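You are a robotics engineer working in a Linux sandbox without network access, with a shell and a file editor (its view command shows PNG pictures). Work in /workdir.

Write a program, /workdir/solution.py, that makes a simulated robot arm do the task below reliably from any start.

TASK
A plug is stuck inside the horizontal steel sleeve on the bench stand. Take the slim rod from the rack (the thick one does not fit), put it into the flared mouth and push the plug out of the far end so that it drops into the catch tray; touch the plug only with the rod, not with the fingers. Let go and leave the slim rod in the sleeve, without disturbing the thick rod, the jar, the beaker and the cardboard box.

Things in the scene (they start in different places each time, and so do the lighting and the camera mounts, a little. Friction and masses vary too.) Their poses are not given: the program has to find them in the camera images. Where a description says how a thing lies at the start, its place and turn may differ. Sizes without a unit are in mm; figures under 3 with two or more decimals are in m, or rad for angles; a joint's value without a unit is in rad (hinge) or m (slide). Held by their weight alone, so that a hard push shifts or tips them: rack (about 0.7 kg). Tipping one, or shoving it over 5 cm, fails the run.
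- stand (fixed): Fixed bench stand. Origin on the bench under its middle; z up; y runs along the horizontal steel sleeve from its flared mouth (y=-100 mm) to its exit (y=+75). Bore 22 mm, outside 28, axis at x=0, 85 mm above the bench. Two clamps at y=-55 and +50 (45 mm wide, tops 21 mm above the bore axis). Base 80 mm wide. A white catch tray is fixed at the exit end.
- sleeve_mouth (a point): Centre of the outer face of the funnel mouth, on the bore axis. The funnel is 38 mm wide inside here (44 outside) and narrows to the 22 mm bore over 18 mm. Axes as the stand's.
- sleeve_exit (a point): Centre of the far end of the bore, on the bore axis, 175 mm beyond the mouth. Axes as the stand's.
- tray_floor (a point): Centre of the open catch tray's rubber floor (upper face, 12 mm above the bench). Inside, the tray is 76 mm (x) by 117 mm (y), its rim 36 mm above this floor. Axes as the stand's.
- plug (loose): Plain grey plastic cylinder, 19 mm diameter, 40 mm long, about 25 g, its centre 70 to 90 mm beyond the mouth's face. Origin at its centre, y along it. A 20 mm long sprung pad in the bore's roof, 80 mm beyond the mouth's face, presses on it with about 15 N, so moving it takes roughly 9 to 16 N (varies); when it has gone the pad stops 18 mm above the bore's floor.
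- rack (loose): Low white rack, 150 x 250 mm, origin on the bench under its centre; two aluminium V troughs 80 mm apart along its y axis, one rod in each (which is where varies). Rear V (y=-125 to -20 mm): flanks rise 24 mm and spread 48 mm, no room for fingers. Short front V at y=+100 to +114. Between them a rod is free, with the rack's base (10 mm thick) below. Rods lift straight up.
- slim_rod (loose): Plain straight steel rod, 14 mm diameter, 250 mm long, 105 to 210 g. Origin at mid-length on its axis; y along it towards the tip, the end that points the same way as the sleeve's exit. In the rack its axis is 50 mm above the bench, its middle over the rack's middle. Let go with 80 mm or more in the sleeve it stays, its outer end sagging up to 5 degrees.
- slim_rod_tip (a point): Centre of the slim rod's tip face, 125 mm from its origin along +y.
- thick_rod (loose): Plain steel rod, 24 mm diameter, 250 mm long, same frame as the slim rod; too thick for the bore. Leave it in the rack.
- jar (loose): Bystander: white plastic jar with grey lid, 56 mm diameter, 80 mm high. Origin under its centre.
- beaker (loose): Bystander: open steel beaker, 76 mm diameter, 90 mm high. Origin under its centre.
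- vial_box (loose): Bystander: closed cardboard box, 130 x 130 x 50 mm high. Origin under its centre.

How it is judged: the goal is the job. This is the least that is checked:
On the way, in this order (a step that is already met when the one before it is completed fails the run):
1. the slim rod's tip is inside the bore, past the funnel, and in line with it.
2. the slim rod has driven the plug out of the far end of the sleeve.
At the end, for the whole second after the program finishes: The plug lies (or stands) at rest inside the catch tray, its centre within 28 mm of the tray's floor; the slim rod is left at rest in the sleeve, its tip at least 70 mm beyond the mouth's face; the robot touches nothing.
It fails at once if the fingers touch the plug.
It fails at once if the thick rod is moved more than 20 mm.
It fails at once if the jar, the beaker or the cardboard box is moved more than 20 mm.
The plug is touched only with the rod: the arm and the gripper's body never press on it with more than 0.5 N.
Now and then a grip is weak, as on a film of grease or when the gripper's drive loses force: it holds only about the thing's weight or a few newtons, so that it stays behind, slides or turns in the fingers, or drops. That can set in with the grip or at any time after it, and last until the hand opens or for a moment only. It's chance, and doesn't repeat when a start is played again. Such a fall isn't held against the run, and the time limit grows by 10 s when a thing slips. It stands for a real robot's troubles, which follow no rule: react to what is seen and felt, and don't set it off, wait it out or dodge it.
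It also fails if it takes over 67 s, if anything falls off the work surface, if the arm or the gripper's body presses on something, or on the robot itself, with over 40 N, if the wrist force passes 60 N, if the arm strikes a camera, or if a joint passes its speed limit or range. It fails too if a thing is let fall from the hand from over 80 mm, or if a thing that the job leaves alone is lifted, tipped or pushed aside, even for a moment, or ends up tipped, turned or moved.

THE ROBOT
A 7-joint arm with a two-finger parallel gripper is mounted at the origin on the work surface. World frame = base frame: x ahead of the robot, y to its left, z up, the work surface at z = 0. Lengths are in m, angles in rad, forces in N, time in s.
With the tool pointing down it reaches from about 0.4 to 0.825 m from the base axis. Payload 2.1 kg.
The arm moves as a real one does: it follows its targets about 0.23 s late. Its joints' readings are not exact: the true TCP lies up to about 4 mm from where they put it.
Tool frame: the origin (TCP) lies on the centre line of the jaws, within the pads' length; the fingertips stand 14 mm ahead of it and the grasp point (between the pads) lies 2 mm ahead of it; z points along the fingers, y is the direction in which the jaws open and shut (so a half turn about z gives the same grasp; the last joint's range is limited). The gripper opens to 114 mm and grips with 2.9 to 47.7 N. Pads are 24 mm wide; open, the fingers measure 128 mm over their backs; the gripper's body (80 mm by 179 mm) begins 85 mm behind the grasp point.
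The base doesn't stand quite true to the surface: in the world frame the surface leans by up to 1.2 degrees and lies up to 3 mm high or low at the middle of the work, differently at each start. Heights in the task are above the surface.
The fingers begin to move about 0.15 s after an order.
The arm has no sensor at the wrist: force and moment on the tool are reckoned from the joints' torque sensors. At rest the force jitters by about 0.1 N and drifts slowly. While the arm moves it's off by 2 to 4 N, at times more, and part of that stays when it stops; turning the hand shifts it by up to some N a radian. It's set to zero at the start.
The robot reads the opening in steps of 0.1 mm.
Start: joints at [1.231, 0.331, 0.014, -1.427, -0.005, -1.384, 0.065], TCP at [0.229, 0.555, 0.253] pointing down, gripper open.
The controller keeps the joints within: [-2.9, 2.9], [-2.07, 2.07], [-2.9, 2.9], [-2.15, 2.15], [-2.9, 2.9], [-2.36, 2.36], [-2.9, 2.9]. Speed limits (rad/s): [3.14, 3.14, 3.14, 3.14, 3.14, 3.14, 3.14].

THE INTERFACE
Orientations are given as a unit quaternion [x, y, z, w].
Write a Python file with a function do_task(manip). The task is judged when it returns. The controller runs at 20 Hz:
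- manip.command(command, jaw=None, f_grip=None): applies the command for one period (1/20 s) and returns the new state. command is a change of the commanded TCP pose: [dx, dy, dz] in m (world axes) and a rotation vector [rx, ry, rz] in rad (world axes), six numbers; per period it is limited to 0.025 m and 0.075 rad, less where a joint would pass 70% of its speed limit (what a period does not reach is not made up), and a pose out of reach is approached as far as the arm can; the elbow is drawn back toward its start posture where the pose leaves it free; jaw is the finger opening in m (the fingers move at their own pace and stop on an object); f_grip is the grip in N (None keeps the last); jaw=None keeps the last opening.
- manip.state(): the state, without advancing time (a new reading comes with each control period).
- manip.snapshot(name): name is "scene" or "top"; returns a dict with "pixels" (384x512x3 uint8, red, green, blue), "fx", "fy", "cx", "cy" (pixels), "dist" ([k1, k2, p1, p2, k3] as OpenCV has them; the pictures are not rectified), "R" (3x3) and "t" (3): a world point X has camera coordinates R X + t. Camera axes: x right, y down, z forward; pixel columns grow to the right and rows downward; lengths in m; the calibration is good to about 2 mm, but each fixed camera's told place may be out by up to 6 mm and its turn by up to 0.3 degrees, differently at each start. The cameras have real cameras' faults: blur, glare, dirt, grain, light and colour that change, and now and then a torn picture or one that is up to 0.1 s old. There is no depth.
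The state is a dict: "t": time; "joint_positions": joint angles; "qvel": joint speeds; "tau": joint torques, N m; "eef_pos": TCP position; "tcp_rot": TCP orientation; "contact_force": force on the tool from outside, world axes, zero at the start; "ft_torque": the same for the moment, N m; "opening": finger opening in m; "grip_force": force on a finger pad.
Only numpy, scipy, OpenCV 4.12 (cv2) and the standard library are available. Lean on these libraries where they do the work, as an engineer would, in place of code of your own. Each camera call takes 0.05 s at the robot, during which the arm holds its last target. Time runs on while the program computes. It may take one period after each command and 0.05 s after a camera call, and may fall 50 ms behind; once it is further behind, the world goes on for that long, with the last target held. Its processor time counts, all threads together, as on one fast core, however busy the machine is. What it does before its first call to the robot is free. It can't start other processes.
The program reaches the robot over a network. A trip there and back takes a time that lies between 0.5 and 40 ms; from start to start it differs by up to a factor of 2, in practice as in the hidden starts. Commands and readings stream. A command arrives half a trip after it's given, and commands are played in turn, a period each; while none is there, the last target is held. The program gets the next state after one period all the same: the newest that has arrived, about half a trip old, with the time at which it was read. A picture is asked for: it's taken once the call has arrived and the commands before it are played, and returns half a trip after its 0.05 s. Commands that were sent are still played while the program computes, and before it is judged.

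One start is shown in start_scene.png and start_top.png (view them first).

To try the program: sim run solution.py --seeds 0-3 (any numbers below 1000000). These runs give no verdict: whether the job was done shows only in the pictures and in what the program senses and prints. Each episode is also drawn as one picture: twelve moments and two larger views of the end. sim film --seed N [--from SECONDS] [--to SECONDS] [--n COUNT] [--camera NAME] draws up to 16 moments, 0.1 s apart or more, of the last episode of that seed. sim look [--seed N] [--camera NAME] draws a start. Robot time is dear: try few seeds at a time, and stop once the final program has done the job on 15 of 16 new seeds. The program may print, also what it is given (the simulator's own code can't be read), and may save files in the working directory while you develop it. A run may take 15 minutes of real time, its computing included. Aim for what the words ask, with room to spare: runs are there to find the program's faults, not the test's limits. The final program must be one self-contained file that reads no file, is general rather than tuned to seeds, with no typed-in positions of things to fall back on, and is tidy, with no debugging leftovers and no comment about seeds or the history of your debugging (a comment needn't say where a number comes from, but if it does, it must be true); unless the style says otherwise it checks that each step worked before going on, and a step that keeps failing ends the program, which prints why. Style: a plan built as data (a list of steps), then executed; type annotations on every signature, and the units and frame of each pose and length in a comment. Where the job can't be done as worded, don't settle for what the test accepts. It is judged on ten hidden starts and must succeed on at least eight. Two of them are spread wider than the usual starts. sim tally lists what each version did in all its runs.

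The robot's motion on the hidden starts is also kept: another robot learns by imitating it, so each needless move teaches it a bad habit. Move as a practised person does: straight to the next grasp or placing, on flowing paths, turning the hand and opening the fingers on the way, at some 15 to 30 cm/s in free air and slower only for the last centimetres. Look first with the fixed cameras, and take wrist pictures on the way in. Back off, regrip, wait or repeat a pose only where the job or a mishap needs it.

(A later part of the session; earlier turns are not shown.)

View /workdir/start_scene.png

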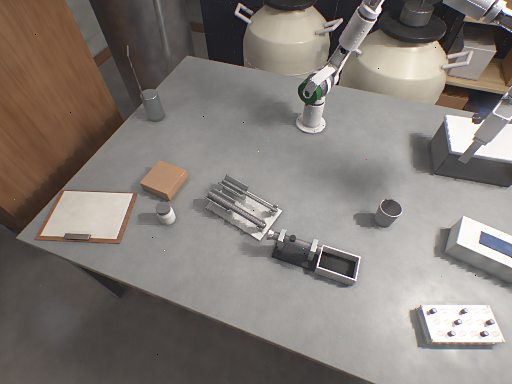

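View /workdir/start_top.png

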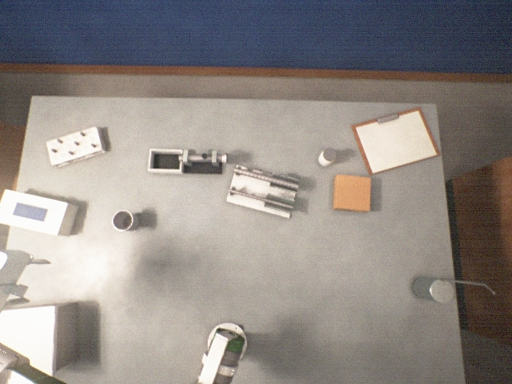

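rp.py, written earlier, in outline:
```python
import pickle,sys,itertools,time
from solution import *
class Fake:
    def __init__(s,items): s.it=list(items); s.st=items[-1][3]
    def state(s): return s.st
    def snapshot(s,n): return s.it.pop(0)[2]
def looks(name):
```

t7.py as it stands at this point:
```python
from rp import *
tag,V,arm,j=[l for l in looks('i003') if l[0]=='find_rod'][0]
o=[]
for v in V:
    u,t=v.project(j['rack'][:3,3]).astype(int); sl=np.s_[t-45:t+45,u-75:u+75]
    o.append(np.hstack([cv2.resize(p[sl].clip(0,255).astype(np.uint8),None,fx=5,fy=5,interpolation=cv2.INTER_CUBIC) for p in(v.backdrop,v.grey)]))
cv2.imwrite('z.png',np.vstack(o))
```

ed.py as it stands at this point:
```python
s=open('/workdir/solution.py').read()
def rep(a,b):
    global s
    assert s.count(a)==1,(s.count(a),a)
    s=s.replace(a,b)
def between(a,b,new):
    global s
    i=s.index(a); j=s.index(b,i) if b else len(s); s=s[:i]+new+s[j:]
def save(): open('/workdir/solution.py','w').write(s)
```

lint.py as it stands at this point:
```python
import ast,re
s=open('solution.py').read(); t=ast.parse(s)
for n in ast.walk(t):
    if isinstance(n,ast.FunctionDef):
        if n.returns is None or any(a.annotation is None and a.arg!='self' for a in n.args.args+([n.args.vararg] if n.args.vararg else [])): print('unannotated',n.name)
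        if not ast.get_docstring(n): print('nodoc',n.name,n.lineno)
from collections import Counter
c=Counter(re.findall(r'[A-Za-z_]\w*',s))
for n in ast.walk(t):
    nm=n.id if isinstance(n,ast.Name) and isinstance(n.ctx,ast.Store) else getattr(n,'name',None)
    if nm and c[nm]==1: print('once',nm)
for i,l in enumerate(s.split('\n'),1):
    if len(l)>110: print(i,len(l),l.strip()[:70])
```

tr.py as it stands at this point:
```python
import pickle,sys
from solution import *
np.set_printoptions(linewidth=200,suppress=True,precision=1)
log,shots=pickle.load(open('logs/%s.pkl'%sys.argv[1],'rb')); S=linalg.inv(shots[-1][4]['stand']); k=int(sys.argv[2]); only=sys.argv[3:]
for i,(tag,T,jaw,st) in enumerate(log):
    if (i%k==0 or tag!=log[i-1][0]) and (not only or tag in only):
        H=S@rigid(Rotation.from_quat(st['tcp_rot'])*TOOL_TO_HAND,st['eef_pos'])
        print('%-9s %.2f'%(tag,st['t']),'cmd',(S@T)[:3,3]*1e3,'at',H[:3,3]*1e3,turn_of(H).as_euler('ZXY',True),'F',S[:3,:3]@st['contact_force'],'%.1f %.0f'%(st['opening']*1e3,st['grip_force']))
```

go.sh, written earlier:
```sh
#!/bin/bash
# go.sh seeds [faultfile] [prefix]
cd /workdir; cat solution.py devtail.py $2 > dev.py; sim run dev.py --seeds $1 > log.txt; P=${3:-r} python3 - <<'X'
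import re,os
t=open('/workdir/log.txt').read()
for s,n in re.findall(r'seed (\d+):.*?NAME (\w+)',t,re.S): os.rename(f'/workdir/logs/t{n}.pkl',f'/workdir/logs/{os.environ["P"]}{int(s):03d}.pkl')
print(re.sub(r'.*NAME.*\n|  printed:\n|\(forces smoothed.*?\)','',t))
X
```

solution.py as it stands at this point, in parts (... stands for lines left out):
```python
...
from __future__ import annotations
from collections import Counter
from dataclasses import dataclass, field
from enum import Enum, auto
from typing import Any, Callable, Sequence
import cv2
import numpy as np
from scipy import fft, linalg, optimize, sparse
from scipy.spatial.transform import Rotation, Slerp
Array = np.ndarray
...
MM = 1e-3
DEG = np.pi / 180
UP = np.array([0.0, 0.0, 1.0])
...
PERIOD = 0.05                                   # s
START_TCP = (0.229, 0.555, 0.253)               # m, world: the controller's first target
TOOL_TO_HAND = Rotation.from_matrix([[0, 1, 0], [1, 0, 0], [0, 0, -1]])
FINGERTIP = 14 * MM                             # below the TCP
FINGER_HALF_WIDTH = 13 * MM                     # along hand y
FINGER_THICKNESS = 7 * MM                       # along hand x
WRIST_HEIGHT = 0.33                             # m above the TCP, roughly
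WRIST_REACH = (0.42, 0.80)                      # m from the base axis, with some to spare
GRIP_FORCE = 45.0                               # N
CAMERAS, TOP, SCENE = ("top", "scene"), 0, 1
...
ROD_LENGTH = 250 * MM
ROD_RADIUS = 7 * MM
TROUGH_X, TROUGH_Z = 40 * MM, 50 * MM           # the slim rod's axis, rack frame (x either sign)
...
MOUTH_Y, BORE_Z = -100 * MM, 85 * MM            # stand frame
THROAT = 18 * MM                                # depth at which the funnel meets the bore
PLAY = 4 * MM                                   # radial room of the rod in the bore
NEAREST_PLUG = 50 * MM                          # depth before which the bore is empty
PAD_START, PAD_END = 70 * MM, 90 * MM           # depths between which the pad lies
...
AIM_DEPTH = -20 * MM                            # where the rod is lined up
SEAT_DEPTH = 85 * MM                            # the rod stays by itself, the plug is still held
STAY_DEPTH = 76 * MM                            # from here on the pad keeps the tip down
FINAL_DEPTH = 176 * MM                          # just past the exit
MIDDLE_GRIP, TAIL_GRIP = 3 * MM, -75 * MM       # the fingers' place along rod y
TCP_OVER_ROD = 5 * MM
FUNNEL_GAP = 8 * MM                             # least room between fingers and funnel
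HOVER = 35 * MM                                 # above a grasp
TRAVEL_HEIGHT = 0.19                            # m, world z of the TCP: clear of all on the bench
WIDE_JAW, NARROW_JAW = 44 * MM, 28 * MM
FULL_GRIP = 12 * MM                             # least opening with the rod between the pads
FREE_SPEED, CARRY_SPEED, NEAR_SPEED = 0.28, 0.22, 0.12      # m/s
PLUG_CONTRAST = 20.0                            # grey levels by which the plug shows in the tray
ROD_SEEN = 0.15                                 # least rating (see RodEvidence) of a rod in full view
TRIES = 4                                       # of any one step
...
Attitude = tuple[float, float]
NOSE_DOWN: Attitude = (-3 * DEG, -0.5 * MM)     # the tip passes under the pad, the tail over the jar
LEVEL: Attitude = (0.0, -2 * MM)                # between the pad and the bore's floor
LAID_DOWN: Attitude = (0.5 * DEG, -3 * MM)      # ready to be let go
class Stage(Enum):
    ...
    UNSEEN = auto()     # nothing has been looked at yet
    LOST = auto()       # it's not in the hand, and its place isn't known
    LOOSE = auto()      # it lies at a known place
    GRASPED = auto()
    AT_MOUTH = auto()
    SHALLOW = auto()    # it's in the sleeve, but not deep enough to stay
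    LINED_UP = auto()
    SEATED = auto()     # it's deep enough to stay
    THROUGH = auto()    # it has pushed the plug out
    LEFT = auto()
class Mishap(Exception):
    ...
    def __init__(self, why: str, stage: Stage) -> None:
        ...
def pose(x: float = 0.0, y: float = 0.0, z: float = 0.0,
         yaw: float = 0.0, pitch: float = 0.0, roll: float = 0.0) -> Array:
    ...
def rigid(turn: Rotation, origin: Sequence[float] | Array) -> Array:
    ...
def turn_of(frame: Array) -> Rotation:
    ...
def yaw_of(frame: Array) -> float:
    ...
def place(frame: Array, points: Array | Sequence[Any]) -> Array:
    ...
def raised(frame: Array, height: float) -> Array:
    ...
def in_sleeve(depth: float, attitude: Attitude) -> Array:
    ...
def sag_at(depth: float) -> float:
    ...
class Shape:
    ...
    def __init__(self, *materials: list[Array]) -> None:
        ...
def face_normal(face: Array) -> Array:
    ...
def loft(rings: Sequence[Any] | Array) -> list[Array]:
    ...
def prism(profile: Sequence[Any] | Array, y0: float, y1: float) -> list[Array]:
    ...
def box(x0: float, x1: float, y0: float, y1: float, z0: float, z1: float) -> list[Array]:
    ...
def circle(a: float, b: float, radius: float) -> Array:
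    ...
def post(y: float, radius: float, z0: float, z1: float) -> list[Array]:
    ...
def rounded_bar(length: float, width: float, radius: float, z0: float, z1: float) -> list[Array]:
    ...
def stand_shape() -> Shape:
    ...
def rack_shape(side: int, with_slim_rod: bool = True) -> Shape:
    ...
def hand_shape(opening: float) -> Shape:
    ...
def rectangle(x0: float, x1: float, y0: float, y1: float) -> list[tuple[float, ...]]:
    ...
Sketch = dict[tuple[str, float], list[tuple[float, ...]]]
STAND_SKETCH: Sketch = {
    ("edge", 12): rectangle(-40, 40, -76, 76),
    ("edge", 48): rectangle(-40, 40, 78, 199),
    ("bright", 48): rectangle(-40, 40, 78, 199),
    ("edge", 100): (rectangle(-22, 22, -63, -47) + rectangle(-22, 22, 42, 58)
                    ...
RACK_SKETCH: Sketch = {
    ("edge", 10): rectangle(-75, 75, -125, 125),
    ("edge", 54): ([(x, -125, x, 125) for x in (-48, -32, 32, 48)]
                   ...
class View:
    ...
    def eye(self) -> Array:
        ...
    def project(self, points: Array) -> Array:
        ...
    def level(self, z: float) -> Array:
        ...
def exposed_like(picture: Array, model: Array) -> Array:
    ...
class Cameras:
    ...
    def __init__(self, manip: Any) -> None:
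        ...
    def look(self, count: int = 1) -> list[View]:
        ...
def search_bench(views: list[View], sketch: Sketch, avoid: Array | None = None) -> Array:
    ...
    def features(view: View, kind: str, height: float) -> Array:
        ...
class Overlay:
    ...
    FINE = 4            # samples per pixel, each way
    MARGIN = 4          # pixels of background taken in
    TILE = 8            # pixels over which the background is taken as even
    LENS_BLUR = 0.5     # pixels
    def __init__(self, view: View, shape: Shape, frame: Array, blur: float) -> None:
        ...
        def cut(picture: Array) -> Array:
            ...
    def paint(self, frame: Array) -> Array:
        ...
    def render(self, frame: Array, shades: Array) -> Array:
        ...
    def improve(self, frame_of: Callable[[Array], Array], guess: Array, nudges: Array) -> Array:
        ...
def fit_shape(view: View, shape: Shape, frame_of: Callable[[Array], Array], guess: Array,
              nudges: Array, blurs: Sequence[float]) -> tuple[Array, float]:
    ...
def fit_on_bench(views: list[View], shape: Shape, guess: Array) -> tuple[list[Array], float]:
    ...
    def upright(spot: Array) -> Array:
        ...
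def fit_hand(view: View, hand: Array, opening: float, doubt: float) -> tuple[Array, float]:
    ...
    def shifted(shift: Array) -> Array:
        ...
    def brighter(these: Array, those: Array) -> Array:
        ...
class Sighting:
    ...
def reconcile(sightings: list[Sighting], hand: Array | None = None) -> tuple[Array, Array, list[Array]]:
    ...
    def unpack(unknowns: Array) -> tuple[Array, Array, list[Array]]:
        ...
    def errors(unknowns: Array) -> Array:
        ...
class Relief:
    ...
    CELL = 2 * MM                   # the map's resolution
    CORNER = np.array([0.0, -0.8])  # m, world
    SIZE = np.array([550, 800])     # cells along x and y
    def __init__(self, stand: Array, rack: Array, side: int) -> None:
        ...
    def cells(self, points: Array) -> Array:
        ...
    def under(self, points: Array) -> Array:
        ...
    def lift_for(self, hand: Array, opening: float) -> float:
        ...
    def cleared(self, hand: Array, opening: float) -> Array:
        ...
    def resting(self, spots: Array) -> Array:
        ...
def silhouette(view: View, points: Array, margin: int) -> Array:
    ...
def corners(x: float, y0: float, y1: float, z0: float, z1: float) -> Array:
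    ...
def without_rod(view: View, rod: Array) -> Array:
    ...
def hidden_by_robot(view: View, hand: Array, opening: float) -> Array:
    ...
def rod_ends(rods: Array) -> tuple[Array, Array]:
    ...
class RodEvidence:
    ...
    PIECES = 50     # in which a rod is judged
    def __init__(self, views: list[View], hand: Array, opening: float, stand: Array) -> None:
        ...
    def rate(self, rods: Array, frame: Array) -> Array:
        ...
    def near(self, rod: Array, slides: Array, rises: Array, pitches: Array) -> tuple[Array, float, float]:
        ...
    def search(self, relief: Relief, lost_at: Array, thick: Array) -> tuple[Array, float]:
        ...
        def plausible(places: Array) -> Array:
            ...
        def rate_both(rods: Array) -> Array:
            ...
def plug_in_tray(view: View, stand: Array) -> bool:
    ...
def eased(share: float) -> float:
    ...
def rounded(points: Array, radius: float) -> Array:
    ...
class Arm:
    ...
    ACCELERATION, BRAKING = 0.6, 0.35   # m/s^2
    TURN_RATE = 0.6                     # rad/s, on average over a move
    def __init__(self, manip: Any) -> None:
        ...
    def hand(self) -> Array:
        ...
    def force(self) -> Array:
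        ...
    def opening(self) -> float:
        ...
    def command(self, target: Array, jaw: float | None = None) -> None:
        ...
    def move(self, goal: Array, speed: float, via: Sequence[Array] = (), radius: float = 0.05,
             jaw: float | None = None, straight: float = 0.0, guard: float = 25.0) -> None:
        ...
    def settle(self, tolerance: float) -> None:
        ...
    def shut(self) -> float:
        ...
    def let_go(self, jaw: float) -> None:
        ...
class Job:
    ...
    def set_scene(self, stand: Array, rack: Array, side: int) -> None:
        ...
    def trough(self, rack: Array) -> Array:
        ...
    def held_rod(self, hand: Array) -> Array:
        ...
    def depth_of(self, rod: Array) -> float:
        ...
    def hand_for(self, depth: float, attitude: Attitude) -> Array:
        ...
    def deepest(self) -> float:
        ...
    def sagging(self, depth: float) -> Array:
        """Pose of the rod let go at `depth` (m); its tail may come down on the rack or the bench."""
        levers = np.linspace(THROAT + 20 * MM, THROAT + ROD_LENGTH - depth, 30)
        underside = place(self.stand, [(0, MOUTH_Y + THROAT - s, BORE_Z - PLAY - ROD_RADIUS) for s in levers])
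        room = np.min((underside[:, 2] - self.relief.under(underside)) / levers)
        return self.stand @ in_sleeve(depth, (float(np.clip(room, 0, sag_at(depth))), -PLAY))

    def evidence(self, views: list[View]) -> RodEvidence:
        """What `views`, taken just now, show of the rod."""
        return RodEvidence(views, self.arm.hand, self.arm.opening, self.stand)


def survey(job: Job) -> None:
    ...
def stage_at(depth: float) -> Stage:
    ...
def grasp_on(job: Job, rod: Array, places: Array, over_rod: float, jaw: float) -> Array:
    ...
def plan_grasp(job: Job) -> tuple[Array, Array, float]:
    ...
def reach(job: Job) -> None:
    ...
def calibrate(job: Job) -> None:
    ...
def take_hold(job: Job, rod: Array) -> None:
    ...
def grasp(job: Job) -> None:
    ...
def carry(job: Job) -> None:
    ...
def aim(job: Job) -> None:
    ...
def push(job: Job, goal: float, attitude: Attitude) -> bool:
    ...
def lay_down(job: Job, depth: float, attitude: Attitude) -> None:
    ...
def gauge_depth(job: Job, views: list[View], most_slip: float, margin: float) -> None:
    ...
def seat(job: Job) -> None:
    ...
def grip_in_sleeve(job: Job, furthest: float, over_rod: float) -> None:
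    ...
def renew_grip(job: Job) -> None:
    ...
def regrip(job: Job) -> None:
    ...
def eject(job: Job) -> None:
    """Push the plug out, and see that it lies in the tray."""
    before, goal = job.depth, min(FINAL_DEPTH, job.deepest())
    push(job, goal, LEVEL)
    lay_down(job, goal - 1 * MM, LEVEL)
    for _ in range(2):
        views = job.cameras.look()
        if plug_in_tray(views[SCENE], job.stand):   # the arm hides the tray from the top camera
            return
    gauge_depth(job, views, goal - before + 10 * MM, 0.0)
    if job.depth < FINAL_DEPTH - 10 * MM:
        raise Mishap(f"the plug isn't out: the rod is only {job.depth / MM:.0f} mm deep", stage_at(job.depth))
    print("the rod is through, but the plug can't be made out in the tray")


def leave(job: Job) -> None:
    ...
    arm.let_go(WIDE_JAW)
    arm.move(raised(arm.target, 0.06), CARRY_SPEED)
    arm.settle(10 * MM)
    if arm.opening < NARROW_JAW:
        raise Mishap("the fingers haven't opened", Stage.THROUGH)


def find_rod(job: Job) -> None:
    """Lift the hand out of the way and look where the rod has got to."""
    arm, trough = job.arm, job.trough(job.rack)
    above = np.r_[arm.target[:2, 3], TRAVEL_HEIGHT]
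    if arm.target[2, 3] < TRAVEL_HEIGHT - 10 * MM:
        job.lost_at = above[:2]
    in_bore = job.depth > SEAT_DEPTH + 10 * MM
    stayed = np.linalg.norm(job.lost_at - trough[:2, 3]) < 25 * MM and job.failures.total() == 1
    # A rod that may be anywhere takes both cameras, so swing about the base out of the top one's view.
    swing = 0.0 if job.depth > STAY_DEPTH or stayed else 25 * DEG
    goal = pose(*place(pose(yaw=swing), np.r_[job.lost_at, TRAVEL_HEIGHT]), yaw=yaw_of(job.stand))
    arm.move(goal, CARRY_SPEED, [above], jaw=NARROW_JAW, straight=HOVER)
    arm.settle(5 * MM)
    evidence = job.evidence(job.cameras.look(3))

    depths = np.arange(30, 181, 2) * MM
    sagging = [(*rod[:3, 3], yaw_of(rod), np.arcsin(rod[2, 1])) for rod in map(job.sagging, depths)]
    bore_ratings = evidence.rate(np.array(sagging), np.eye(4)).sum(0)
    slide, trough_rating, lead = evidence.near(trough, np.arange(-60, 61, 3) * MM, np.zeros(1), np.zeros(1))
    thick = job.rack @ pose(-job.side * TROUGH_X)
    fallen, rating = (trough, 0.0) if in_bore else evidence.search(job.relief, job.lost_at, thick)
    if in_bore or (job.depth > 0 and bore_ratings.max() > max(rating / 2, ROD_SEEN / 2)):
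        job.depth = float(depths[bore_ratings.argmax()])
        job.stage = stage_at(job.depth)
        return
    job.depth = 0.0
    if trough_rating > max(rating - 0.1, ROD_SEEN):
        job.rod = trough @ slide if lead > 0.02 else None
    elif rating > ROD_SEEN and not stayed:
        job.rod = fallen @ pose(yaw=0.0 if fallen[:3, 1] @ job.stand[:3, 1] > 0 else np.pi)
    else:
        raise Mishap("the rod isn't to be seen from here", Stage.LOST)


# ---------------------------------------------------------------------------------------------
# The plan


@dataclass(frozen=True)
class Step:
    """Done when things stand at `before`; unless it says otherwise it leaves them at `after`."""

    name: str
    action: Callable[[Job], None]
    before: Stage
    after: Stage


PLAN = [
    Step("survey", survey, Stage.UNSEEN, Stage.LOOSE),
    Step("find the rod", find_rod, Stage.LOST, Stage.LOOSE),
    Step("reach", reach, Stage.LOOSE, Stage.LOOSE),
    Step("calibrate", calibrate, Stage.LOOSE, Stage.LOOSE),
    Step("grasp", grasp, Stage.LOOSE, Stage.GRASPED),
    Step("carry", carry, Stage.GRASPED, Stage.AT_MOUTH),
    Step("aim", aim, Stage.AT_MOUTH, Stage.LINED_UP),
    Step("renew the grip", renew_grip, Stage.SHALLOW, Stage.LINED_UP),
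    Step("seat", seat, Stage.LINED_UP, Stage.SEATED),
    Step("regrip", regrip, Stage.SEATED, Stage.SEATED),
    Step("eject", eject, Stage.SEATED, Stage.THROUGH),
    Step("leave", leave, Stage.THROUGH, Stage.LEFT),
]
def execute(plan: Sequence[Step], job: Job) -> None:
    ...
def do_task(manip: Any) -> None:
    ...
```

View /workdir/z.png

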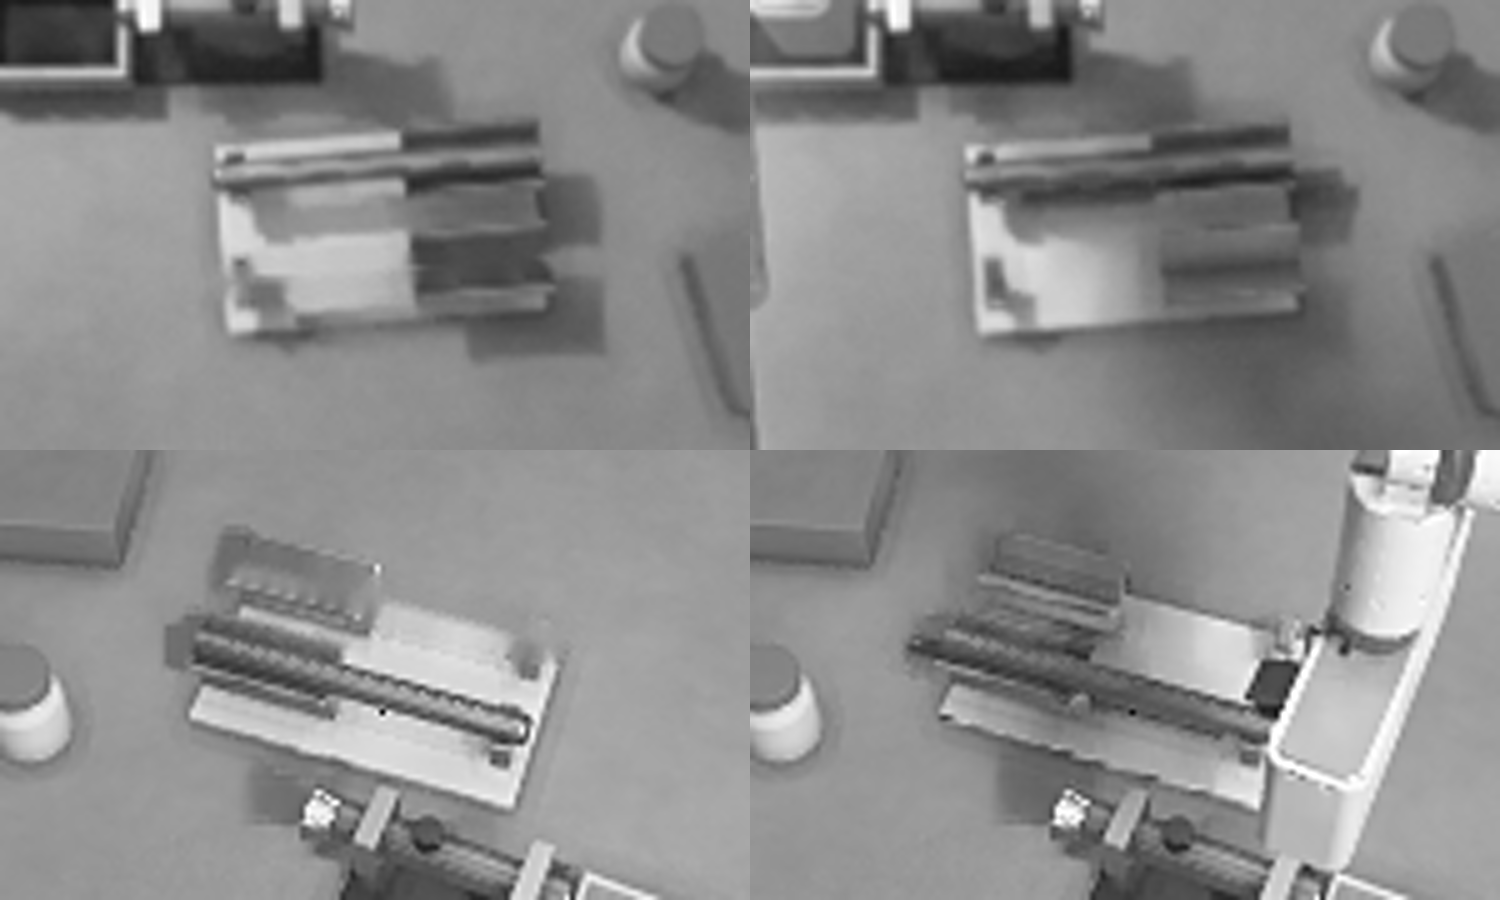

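```bash
cd /workdir && export OMP_NUM_THREADS=1 OPENBLAS_NUM_THREADS=1; cat > t7.py <<'X'
from rp import *
tag,V,arm,j=[l for l in looks('i003') if l[0]=='find_rod'][0]
ev=RodEvidence(V,arm.hand,arm.opening,j['stand'])
for x in(-19,-16.5,-14,0,16.5):
    T=j['rack']@pose(-j['side']*TROUGH_X+x*MM,0,.067)
    sh,r,lead=ev.near(T,np.arange(-90,91,3)*MM,np.array([-3,0,3])*MM,np.arange(-4,5,2)*DEG); print(x,sh[:3,3]*1e3,r,ev.rate(np.zeros((1,5)),T@sh).ravel()*100)
X
python3 t7.py
```

```text
-19 [  0. -15.   0.] -0.17521818 [ 10.2 -27.7]
-16.5 [  0. -12.   3.] -0.2682592 [  1.4 -28.3]
-14 [ 0. -6.  3.] -0.43318778 [-10.2 -33.1]
0 [ 0. -3. -3.] -0.158745 [-15.   -0.9]
16.5 [ 0. 90. -3.] -0.2739431 [-34.3   6.9]
```

```bash
cd /workdir && export OMP_NUM_THREADS=1 OPENBLAS_NUM_THREADS=1; cat > e.py <<'X'
from ed import *
between('def find_rod(','    depths = np.arange(30, 181, 2)','''def stand_back(job: Job) -> None:
    """Take the hand to where it hides little of the lost rod."""
    arm, yaw = job.arm, yaw_of(job.stand)
    if arm.target[2, 3] > TRAVEL_HEIGHT - 10 * MM:
        # A look from nearby has failed. From the start, the shadows fall as in the start pictures.
        arm.move(pose(*START_TCP, yaw=yaw), FREE_SPEED)
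    else:
        job.lost_at = arm.target[:2, 3]
        above = np.r_[job.lost_at, TRAVEL_HEIGHT]
        # A rod that may be anywhere takes both cameras: swing about the base, out of the top one's view.
        swing = 0.0 if job.depth > STAY_DEPTH or job.left_behind() else 25 * DEG
        arm.move(pose(*place(pose(yaw=swing), above), yaw=yaw), CARRY_SPEED, [above],
                 jaw=NARROW_JAW, straight=HOVER)
    arm.settle(5 * MM)


def find_rod(job: Job) -> None:
    """Look where the rod has got to: it's in the sleeve, in its trough, or wherever it fell."""
    evidence = job.evidence(job.cameras.look(3))
    trough, in_bore = job.trough(job.rack), job.depth > SEAT_DEPTH + 10 * MM
''')
rep("elif rating > ROD_SEEN and not stayed:","elif rating > ROD_SEEN and not job.left_behind():")
rep('''    def evidence(self, views''','''    def left_behind(self) -> bool:
        """Whether the only mishap so far is a loss of the rod right over its trough."""
        apart = np.linalg.norm(self.lost_at - self.trough(self.rack)[:2, 3])
        return bool(apart < 25 * MM) and self.failures.total() == 1

    def evidence(self, views''')
rep('''    Step("find the rod",''','''    Step("stand back", stand_back, Stage.LOST, Stage.LOST),
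    Step("find the rod",''')
save()
X
python3 e.py; python3 lint.py | grep -v nodoc; sed -n '/^def stand_back/,/^# The plan/p' solution.py; python3 --version;  (cat f_drop.py; echo "_TAG='carry';_AT=11") > f.py; ./go.sh 4 f.py i
```

```text
once do_task
once annotations
once numpy
def stand_back(job: Job) -> None:
    """Take the hand to where it hides little of the lost rod."""
    arm, yaw = job.arm, yaw_of(job.stand)
    if arm.target[2, 3] > TRAVEL_HEIGHT - 10 * MM:
        # A look from nearby has failed. From the start, the shadows fall as in the start pictures.
        arm.move(pose(*START_TCP, yaw=yaw), FREE_SPEED)
    else:
        job.lost_at = arm.target[:2, 3]
        above = np.r_[job.lost_at, TRAVEL_HEIGHT]
        # A rod that may be anywhere takes both cameras: swing about the base, out of the top one's view.
        swing = 0.0 if job.depth > STAY_DEPTH or job.left_behind() else 25 * DEG
        arm.move(pose(*place(pose(yaw=swing), above), yaw=yaw), CARRY_SPEED, [above],
                 jaw=NARROW_JAW, straight=HOVER)
    arm.settle(5 * MM)


def find_rod(job: Job) -> None:
    """Look where the rod has got to: it's in the sleeve, in its trough, or wherever it fell."""
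    evidence = job.evidence(job.cameras.look(3))
    trough, in_bore = job.trough(job.rack), job.depth > SEAT_DEPTH + 10 * MM
    depths = np.arange(30, 181, 2) * MM
    sagging = [(*rod[:3, 3], yaw_of(rod), np.arcsin(rod[2, 1])) for rod in map(job.sagging, depths)]
    bore_ratings = evidence.rate(np.array(sagging), np.eye(4)).sum(0)
    slide, trough_rating, lead = evidence.near(trough, np.arange(-60, 61, 3) * MM, np.zeros(1), np.zeros(1))
    thick = job.rack @ pose(-job.side * TROUGH_X)
    fallen, rating = (trough, 0.0) if in_bore else evidence.search(job.relief, job.lost_at, thick)
    if in_bore or (job.depth > 0 and bore_ratings.max() > max(rating / 2, ROD_SEEN / 2)):
        job.depth = float(depths[bore_ratings.argmax()])
        job.stage = stage_at(job.depth)
        return
    job.depth = 0.0
    if trough_rating > max(rating - 0.1, ROD_SEEN):
        job.rod = trough @ slide if lead > 0.02 else None
    elif rating > ROD_SEEN and not job.left_behind():
        job.rod = fallen @ pose(yaw=0.0 if fallen[:3, 1] @ job.stand[:3, 1] > 0 else np.pi)
    else:
        raise Mishap("the rod isn't to be seen from here", Stage.LOST)


# ---------------------------------------------------------------------------------------------
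# The plan
Python 3.13.15
seed 4: ran (23.27 s, 0.96 s of it while the program computed)
  peaks : {'wrist_N': 7.35, 'joint_speed': 0.32}
    carry: the rod has left the fingers
    the rod has slid -8 mm in the fingers and turned 4 degrees
    done
seed 4 drawn, picture: /workdir/pics/film_55_4.png
1 run
```

```bash
cd /workdir && cat > e.py <<'X'
from ed import *
rep('''        return
    job.depth = 0.0
    if trough_rating''','''        return
    if trough_rating''')
rep('''        raise Mishap("the rod isn't to be seen from here", Stage.LOST)
''','''        raise Mishap("the rod isn't to be seen from here", Stage.LOST)
    job.depth = 0.0
''')
save()
X
python3 e.py; sim tally | tail -2
```

View /workdir/pics/film_55_4.png

```text
version 21, dev.py: 1 runs, on seeds 4; peak wrist force 7 N, highest fall 34 mm, largest shift of a thing to be left alone 2 mm
The program as it stands hasn't run.
```

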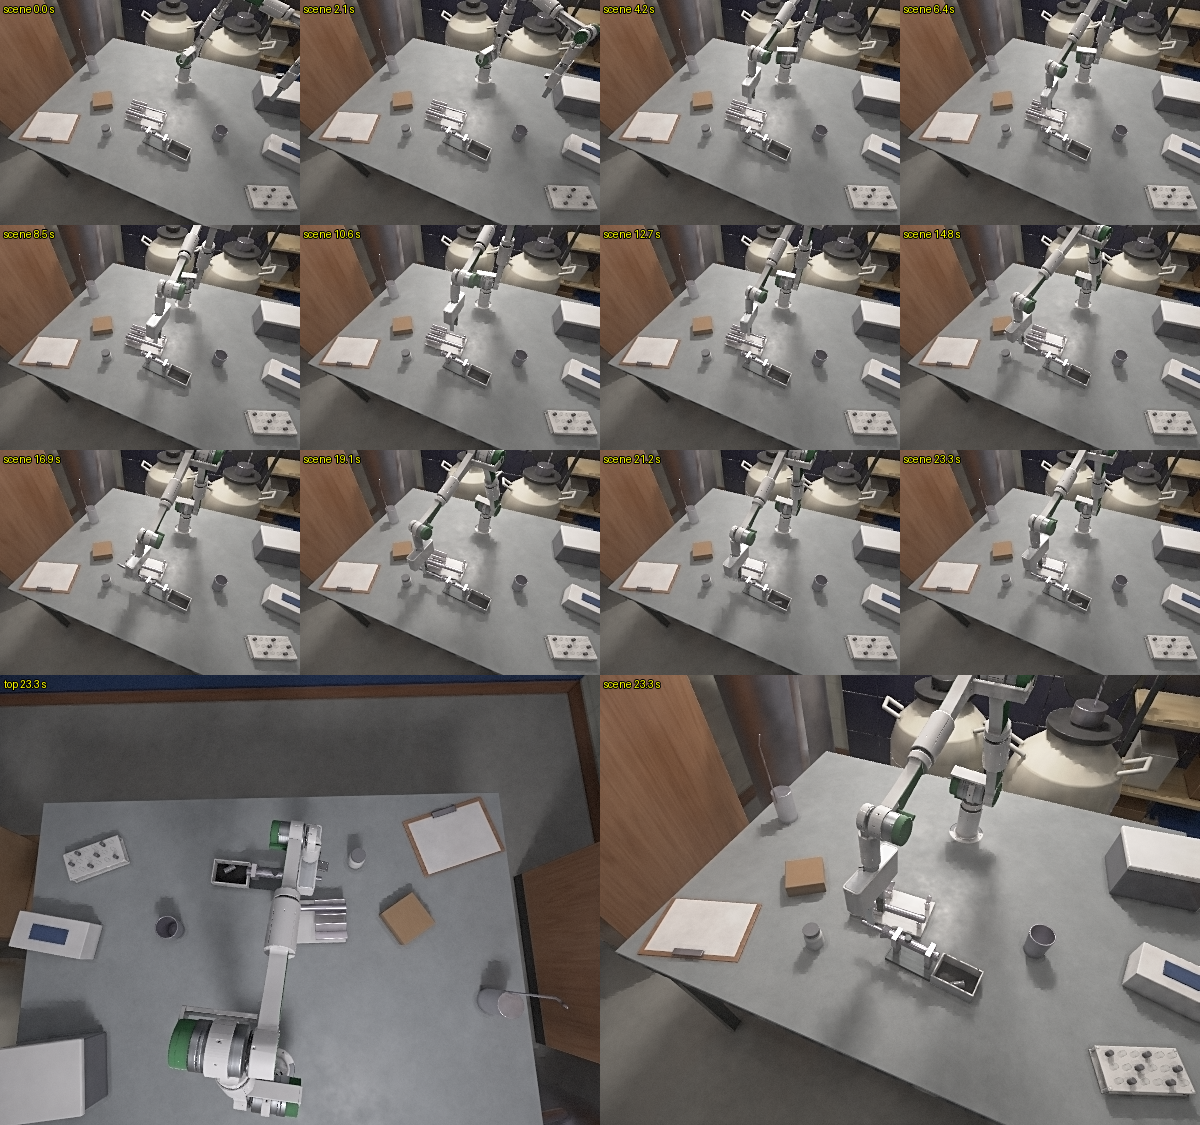

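```bash
cd /workdir && sed -i 's/# the arm hides the tray from the top camera/# the arm may hide the tray from the top camera/' solution.py && sim run solution.py --seeds 100-103; sim tally | tail -2
```

```text
seed 100: ran (15.6 s, 0.88 s of it while the program computed)
  peaks (forces smoothed over 0.04 s; joint_speed as a share of its limit): {'wrist_N': 6.28, 'joint_speed': 0.28}
  printed:
    done
seed 101: ran (23.2 s, 0.97 s of it while the program computed)
  peaks (forces smoothed over 0.04 s; joint_speed as a share of its limit): {'wrist_N': 6.26, 'joint_speed': 0.28}
  printed:
    regrip: the fingers closed on nothing
    regrip: the fingers closed on nothing
    regrip: the fingers closed on nothing
    regrip: the fingers closed on nothing
    giving up: 'regrip' has failed 4 times
seed 102: ran (16.07 s, 0.51 s of it while the program computed)
  peaks (forces smoothed over 0.04 s; joint_speed as a share of its limit): {'wrist_N': 6.16, 'joint_speed': 0.35}
  printed:
    done
seed 103: ran (16.09 s, 0.87 s of it while the program computed)
  peaks (forces smoothed over 0.04 s; joint_speed as a share of its limit): {'wrist_N': 7.6, 'joint_speed': 0.3}
  printed:
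    done
seed 100 drawn, picture: /workdir/pics/film_59_100.png
seed 101 drawn, picture: /workdir/pics/film_59_101.png
seed 102 drawn, picture: /workdir/pics/film_59_102.png
seed 103 drawn, picture: /workdir/pics/film_59_103.png
4 run
version 21, dev.py: 1 runs, on seeds 4; peak wrist force 7 N, highest fall 34 mm, largest shift of a thing to be left alone 2 mm
version 22, solution.py as it stands: 4 runs, on seeds 100-103; peak wrist force 8 N, highest fall 30 mm, largest shift of a thing to be left alone 6 mm
```

View /workdir/pics/film_59_101.png

```bash
cd /workdir && sim film --seed 101 --from 6 --to 15 --n 16 --camera scene
```

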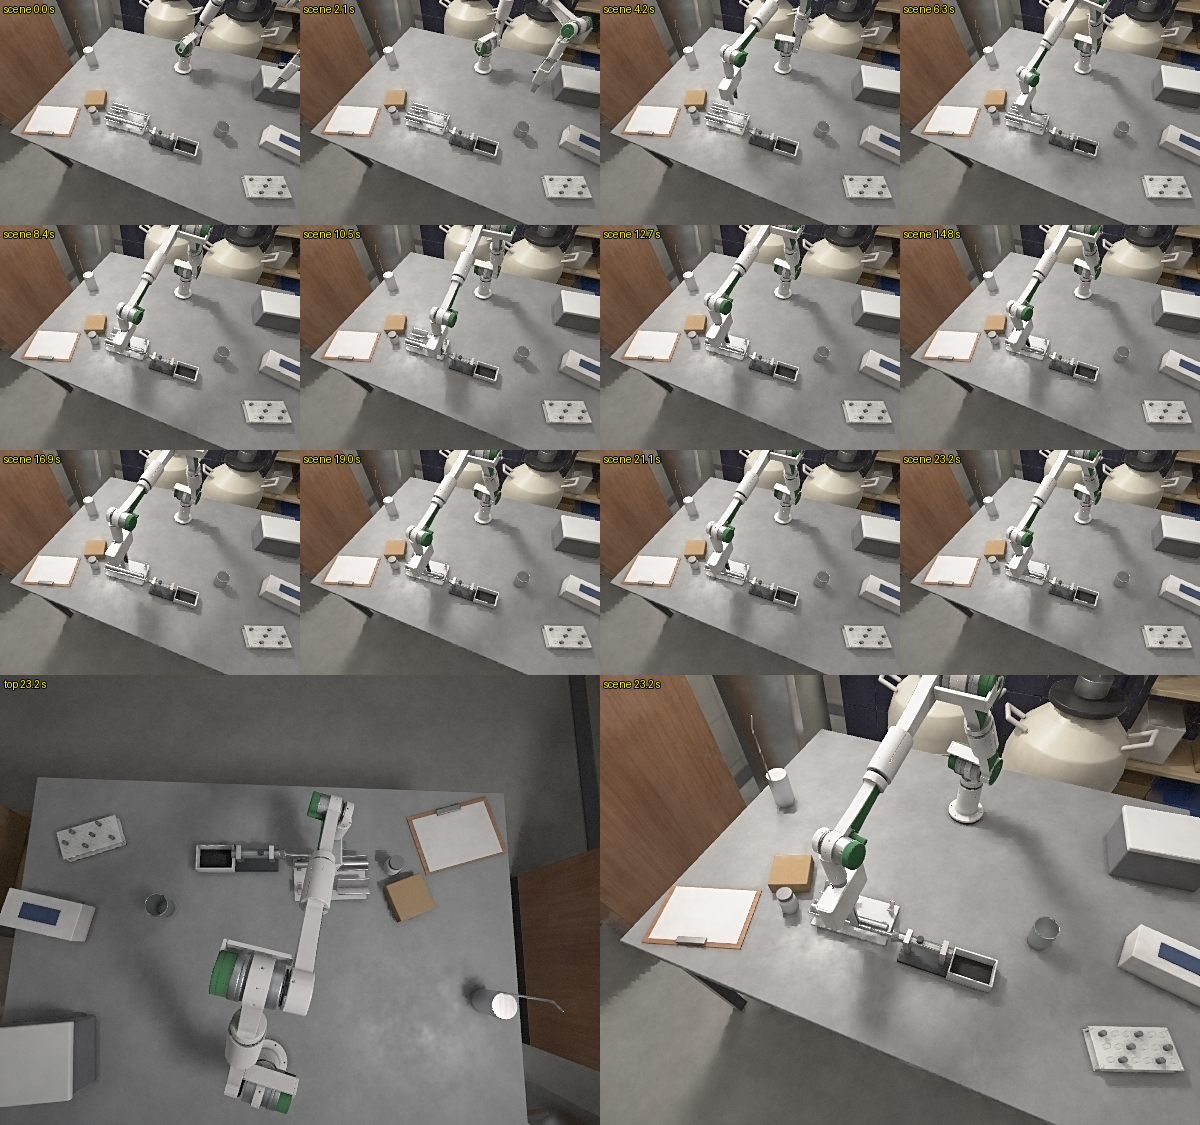

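```text
picture: /workdir/pics/part_2_101.png
```

```bash
cd /workdir && ./go.sh 101; python3 tr.py r101 4 grasp carry seat regrip| cut -c1-140 | head -70; cat > t8.py <<'X'
from rp import *
for n in sys.argv[1:]:
    log,shots=pickle.load(open('logs/%s.pkl'%n,'rb')); j=shots[-1][4]; S=linalg.inv(j['stand'])
    thick=j['rack']@pose(-j['side']*TROUGH_X,0,.0575)
    print(n,'thick ends',place(S@thick,[(0,-.125,0),(0,.125,0)])*1e3,'side',j['side'],j['stand'][:3,3]*1e3)
X
python3 t8.py r101
```

View /workdir/pics/part_2_101.png

```text
seed 101: ran (26.43 s, 1.2 s of it while the program computed)
  peaks : {'wrist_N': 6.27, 'joint_speed': 0.28}
    regrip: the fingers closed on nothing
    regrip: the fingers closed on nothing
    regrip: the fingers closed on nothing
    regrip: the fingers closed on nothing
    giving up: 'regrip' has failed 4 times
seed 101 drawn, picture: /workdir/pics/film_60_101.png
1 run

grasp     5.34 cmd [-102.9 -252.4   90.2] at [-103.4 -252.5   89. ] [2.  0.  0.1] F [-0.5 -2.   2.2] 44.0 0
grasp     5.44 cmd [-102.8 -252.4   87.5] at [-103.4 -252.5   88.3] [2.  0.  0.1] F [-0.2 -2.1  1.7] 44.0 0
grasp     5.64 cmd [-102.3 -252.4   68.9] at [-102.5 -252.8   83.6] [ 2.  -0.  -0.1] F [-0.9 -0.7  1. ] 44.0 0
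grasp     5.84 cmd [-102.2 -252.4   56.5] at [-102.6 -252.6   67.8] [ 2.  -0.  -0.1] F [-1.7  0.2  0.8] 44.0 0
grasp     6.04 cmd [-102.2 -252.4   55. ] at [-102.8 -252.6   57.6] [2. 0. 0.] F [-2.5  0.3  0.2] 44.0 0
grasp     6.24 cmd [-102.2 -252.4   55. ] at [-102.7 -252.7   54.9] [2. 0. 0.] F [-2.4 -0.6  0.3] 35.6 0
grasp     6.44 cmd [-102.2 -252.4   55. ] at [-103.9 -252.4   53.5] [2.2 0.1 0.3] F [-1.2 -0.4  2.8] 13.1 45
carry     6.54 cmd [-102.2 -252.4   55. ] at [-103.9 -252.3   53.5] [2.2 0.1 0.3] F [-1.2 -1.1  3. ] 13.1 45
carry     6.64 cmd [-102.2 -252.4   57.8] at [-103.9 -252.3   53.6] [2.1 0.1 0.3] F [-1.4 -1.   1.3] 13.1 45
carry     6.84 cmd [-102.2 -252.3   79.8] at [-103.6 -252.1   59.1] [1.5 0.1 0.1] F [ 0.9 -0.  -1.5] 13.1 45
carry     7.04 cmd [ -77.9 -249.7  104. ] at [-100.7 -252.    84.3] [1.7 0.1 0.3] F [-2.  -1.4 -1.9] 13.1 45
carry     7.24 cmd [ -39.9 -245.7  101. ] at [ -70.9 -251.3  102.3] [ 1.3 -0.5 -0.3] F [-2.1 -0.9 -1.9] 13.1 45
carry     7.44 cmd [ -14.4 -243.    99. ] at [ -37.4 -248.   103.1] [ 0.7 -1.3 -0.5] F [-1.9 -1.  -2.8] 13.1 45
carry     7.64 cmd [  -1.6 -241.7   98. ] at [ -14.5 -244.9  101.1] [ 0.2 -2.3 -0.4] F [-1.6 -0.8 -2.2] 13.1 45
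carry     7.84 cmd [   0.  -241.5   97.9] at [  -3.5 -241.9   98.5] [-0.  -2.8 -0.1] F [-0.8  0.4 -0.2] 13.1 45
seat      7.99 cmd [   0.  -241.5   97.9] at [  -0.8 -240.2   97.8] [ 0.  -2.9 -0.1] F [-1.2  0.1 -1.5] 13.1 45
seat      8.14 cmd [   0.  -233.5   97.4] at [  -0.2 -239.8   97.5] [-0.1 -3.  -0. ] F [-1.7 -0.3 -0.7] 13.1 45
seat      8.34 cmd [   0.  -219.5   96.7] at [   0.1 -233.2   95.5] [-0.3 -3.   0.1] F [-1.1 -0.3 -3.3] 13.1 45
seat      8.54 cmd [   0.  -205.5   96. ] at [  -0.1 -218.2   95.1] [-0.1 -3.   0.1] F [-0.5 -0.2 -0.8] 13.1 45
seat      8.74 cmd [   0.  -191.5   95.2] at [  -0.2 -203.8   95.2] [-0.1 -3.   0. ] F [-1.4 -1.  -2.4] 13.1 45
seat      8.94 cmd [   0.  -177.6   94.5] at [  -0.3 -189.9   94.8] [-0.1 -3.  -0. ] F [-1.   0.6 -1.3] 13.1 45
seat      9.14 cmd [   0.  -163.6   93.8] at [  -0.4 -175.9   94. ] [-0.1 -3.  -0. ] F [-1.3  0.8 -0.6] 13.1 45
seat      9.34 cmd [   0.  -149.9   93.1] at [  -0.3 -162.    93.3] [-0.1 -3.  -0. ] F [-2.   0.4 -3.4] 13.1 45
seat      9.54 cmd [   0.  -140.4   92.6] at [  -0.2 -151.8   93.1] [-0.  -3.3 -0. ] F [-0.7 -2.8 -1.5] 13.1 45
seat      9.74 cmd [   0.  -134.3   92.2] at [  -1.6 -151.    93.7] [-0.5 -3.8 -0. ] F [-0.7 -6.2 -0.6] 13.1 45
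seat      9.94 cmd [   0.  -128.7   92. ] at [  -1.9 -145.3   93.3] [-0.6 -3.7 -0. ] F [-0.9 -7.1  0.1] 13.1 45
seat      10.14 cmd [   0.  -123.7   91.7] at [  -1.8 -139.9   93. ] [-0.6 -3.7 -0. ] F [-1.  -6.6 -0.3] 13.1 45
seat      10.34 cmd [   0.  -138.9   88. ] at [  -1.6 -138.3   92. ] [-0.3 -3.  -0. ] F [-0.1 -3.8 -1.1] 13.1 45
regrip    10.60 cmd [   0.  -139.    86.5] at [  -1.7 -138.8   87.7] [-0.  -0.2  0. ] F [-0.7 -2.4 -3.5] 13.1 45
regrip    10.65 cmd [   0.  -139.    86.5] at [  -1.5 -138.9   87.1] [0.1 0.  0. ] F [-0.9 -2.3 -3.7] 13.1 45
regrip    10.85 cmd [   0.  -139.    86.5] at [   1.6 -129.1   86.5] [ 0.3  1.1 -0.2] F [-1.2 -1.6  0.4] 25.7 0
regrip    11.05 cmd [   0.  -149.9   86.6] at [   1.1 -134.8   86.2] [ 0.3  1.  -0.1] F [-1.7  0.8 -0.6] 27.9 0
regrip    11.25 cmd [   0.  -177.4   86.7] at [   0.2 -154.3   86.2] [ 0.1  1.3 -0. ] F [-1.5  0.7 -1. ] 28.0 0
regrip    11.45 cmd [   0.  -202.5   86.7] at [  -0.7 -183.4   86.3] [-0.1  2.3  0. ] F [-0.6  0.1  1.3] 28.0 0
regrip    11.65 cmd [   0.  -215.2   86.7] at [  -1.  -205.6   86.2] [-0.3  3.4  0. ] F [-2.   0.7  0.5] 28.0 0
regrip    11.85 cmd [   0.  -216.7   86.7] at [  -0.7 -214.7   86.2] [-0.2  4.2  0. ] F [-1.8  0.3  0.9] 28.0 0
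regrip    12.05 cmd [   0.  -216.7   86.7] at [  -0.5 -216.    86.3] [0.  4.4 0. ] F [-1.9  0.7  2.2] 7.2 31
regrip    12.25 cmd [   0.  -216.7   86.7] at [   0.1 -216.3   87.1] [-0.   4.4 -0. ] F [-1.5  0.2  3.3] 0.5 3
regrip    13.91 cmd [   0.  -216.4  190.8] at [  -0.7 -217.5  190.1] [-0.2 -0.2  0. ] F [-2.  -0.3 -0.9] 28.0 0
regrip    14.11 cmd [   0.  -219.3  185.2] at [  -0.7 -217.7  190.2] [-0.2 -0.2  0. ] F [-1.2  0.3 -1.1] 28.0 0
regrip    14.31 cmd [   0.  -221.5  158.6] at [   2.1 -218.9  183.8] [ 0.  -0.1 -0.5] F [-1.1  0.6  0.6] 28.0 0
regrip    14.51 cmd [   0.  -221.9  128.8] at [   0.6 -221.   155.2] [-0.   0.8 -0.1] F [-1.2  0.4  0.5] 28.0 0
regrip    14.71 cmd [   0. -222.  102.] at [  -0.7 -224.2  125. ] [-0.2  1.9  0. ] F [-2.2 -0.7  0.5] 28.0 0
regrip    14.91 cmd [   0.  -222.    88.2] at [  -0.6 -223.   101. ] [-0.2  2.8  0. ] F [-0.1 -0.6  0.7] 28.0 0
regrip    15.11 cmd [   0.  -222.    86.5] at [  -0.5 -222.5   89.4] [-0.1  3.3  0. ] F [-1.  -0.8  2.1] 28.0 0
regrip    15.31 cmd [   0.  -222.    86.5] at [  -0.3 -222.2   86.8] [-0.1  3.4 -0. ] F [-1.8 -0.2  1.4] 13.4 0
regrip    15.51 cmd [   0.  -222.    86.5] at [   0.  -222.4   86.9] [-0.1  3.4 -0.1] F [-2.1  0.4  4.5] 0.5 2
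regrip    17.19 cmd [   0.  -221.6  190.8] at [  -0.8 -222.9  190.1] [-0.2 -0.2  0. ] F [-1.5  0.2  0.9] 28.0 0
regrip    17.34 cmd [   0.  -222.5  188. ] at [  -0.7 -222.8  190.2] [-0.2 -0.2  0. ] F [-1.6  0.7  0.9] 28.0 0
regrip    17.54 cmd [   0.  -223.6  165.3] at [   1.9 -222.9  187.7] [-0.  -0.2 -0.5] F [-1.4  0.9  1.6] 28.0 0
regrip    17.74 cmd [   0.  -223.8  135.7] at [   0.9 -222.7  162.2] [ 0.   0.6 -0.2] F [-1.6 -0.3  0.6] 28.0 0
regrip    17.94 cmd [   0.  -223.9  107.3] at [  -0.1 -224.2  131.9] [-0.1  1.6 -0. ] F [-2.2  0.1  0.5] 28.0 0
regrip    18.14 cmd [   0.  -224.    90.3] at [  -1.  -226.2  105.8] [-0.3  2.6  0.1] F [-0.8 -0.1  0.6] 28.0 0
regrip    18.34 cmd [   0.  -224.    86.5] at [  -0.7 -224.9   91.1] [-0.2  3.2  0. ] F [-2.4  0.4  1.3] 28.0 0
regrip    18.54 cmd [   0.  -224.    86.5] at [  -0.3 -224.3   87.1] [-0.1  3.4 -0. ] F [-2.3 -0.4  0.3] 19.7 0
regrip    18.74 cmd [   0.  -224.    86.5] at [  -0.1 -224.4   86.8] [-0.1  3.4 -0.1] F [-2.3 -0.5  3.6] 0.9 2
regrip    21.68 cmd [ 16.   74.4 189.7] at [ 15.9  72.2 189.3] [-0.3 -0.2  0. ] F [-2.2  0.2  0.3] 28.0 0
regrip    21.78 cmd [ 16.   73.6 189.7] at [ 15.8  73.  189.3] [-0.2 -0.2  0. ] F [-2.   0.  -0.2] 28.0 0
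regrip    21.98 cmd [ 15.   55.8 189.8] at [ 15.8  71.5 189.3] [ 0.1 -0.2  0. ] F [-2.8 -0.4  0.7] 28.0 0
regrip    22.18 cmd [ 13.4  26.  189.9] at [ 15.   52.8 187.9] [ 0.2 -0.1  0.1] F [-1.3  0.2 -0.6] 28.0 0
regrip    22.38 cmd [ 11.7  -3.8 190. ] at [ 13.5  19.9 189. ] [-0.1  0.1  0. ] F [-0.9 -0.8  0.5] 28.0 0
regrip    22.58 cmd [ 10.1 -33.6 190.1] at [ 11.5  -9.1 189.5] [-0.1  0.4  0. ] F [-0.7 -0.   0.3] 28.0 0
regrip    22.78 cmd [  8.4 -63.4 190.2] at [  9.7 -38.  189.7] [-0.   0.8  0. ] F [-1.4 -0.5 -0.1] 28.0 0
regrip    22.98 cmd [  6.7 -93.2 190.3] at [  8.1 -67.5 189.7] [-0.   1.3 -0. ] F [-1.1  0.   0.3] 28.0 0
regrip    23.18 cmd [   5.1 -123.   190.4] at [  4.7 -97.  190. ] [-0.1  1.8  0.1] F [-2.1  0.9 -1.6] 28.0 0
regrip    23.38 cmd [   3.4 -152.8  190.5] at [   4.  -126.9  191.1] [-0.1  2.3 -0.1] F [-1.5  0.   0.4] 28.0 0
regrip    23.58 cmd [   1.8 -182.5  188.6] at [   2.9 -156.8  190.3] [-0.1  2.8 -0. ] F [-1.2  0.4 -0. ] 28.0 0
regrip    23.78 cmd [   0.5 -206.7  172.5] at [   1.1 -185.7  184.9] [-0.1  3.3  0. ] F [-1.7  0.1  0.6] 28.0 0
regrip    23.98 cmd [   0.  -214.6  144.1] at [   2.  -207.1  168.4] [-0.1  3.7 -0.2] F [-0.5 -0.2  0.7] 28.0 0
regrip    24.18 cmd [   0.  -214.8  114.5] at [   0.3 -214.5  140. ] [-0.2  4.1 -0.1] F [-1.3 -0.7 -0.5] 28.0 0
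r101 thick ends [[ -17.6 -377.4   57.5]
 [ -26.7 -127.6   57.5]] side -1 [663.2  53.2   0. ]
```

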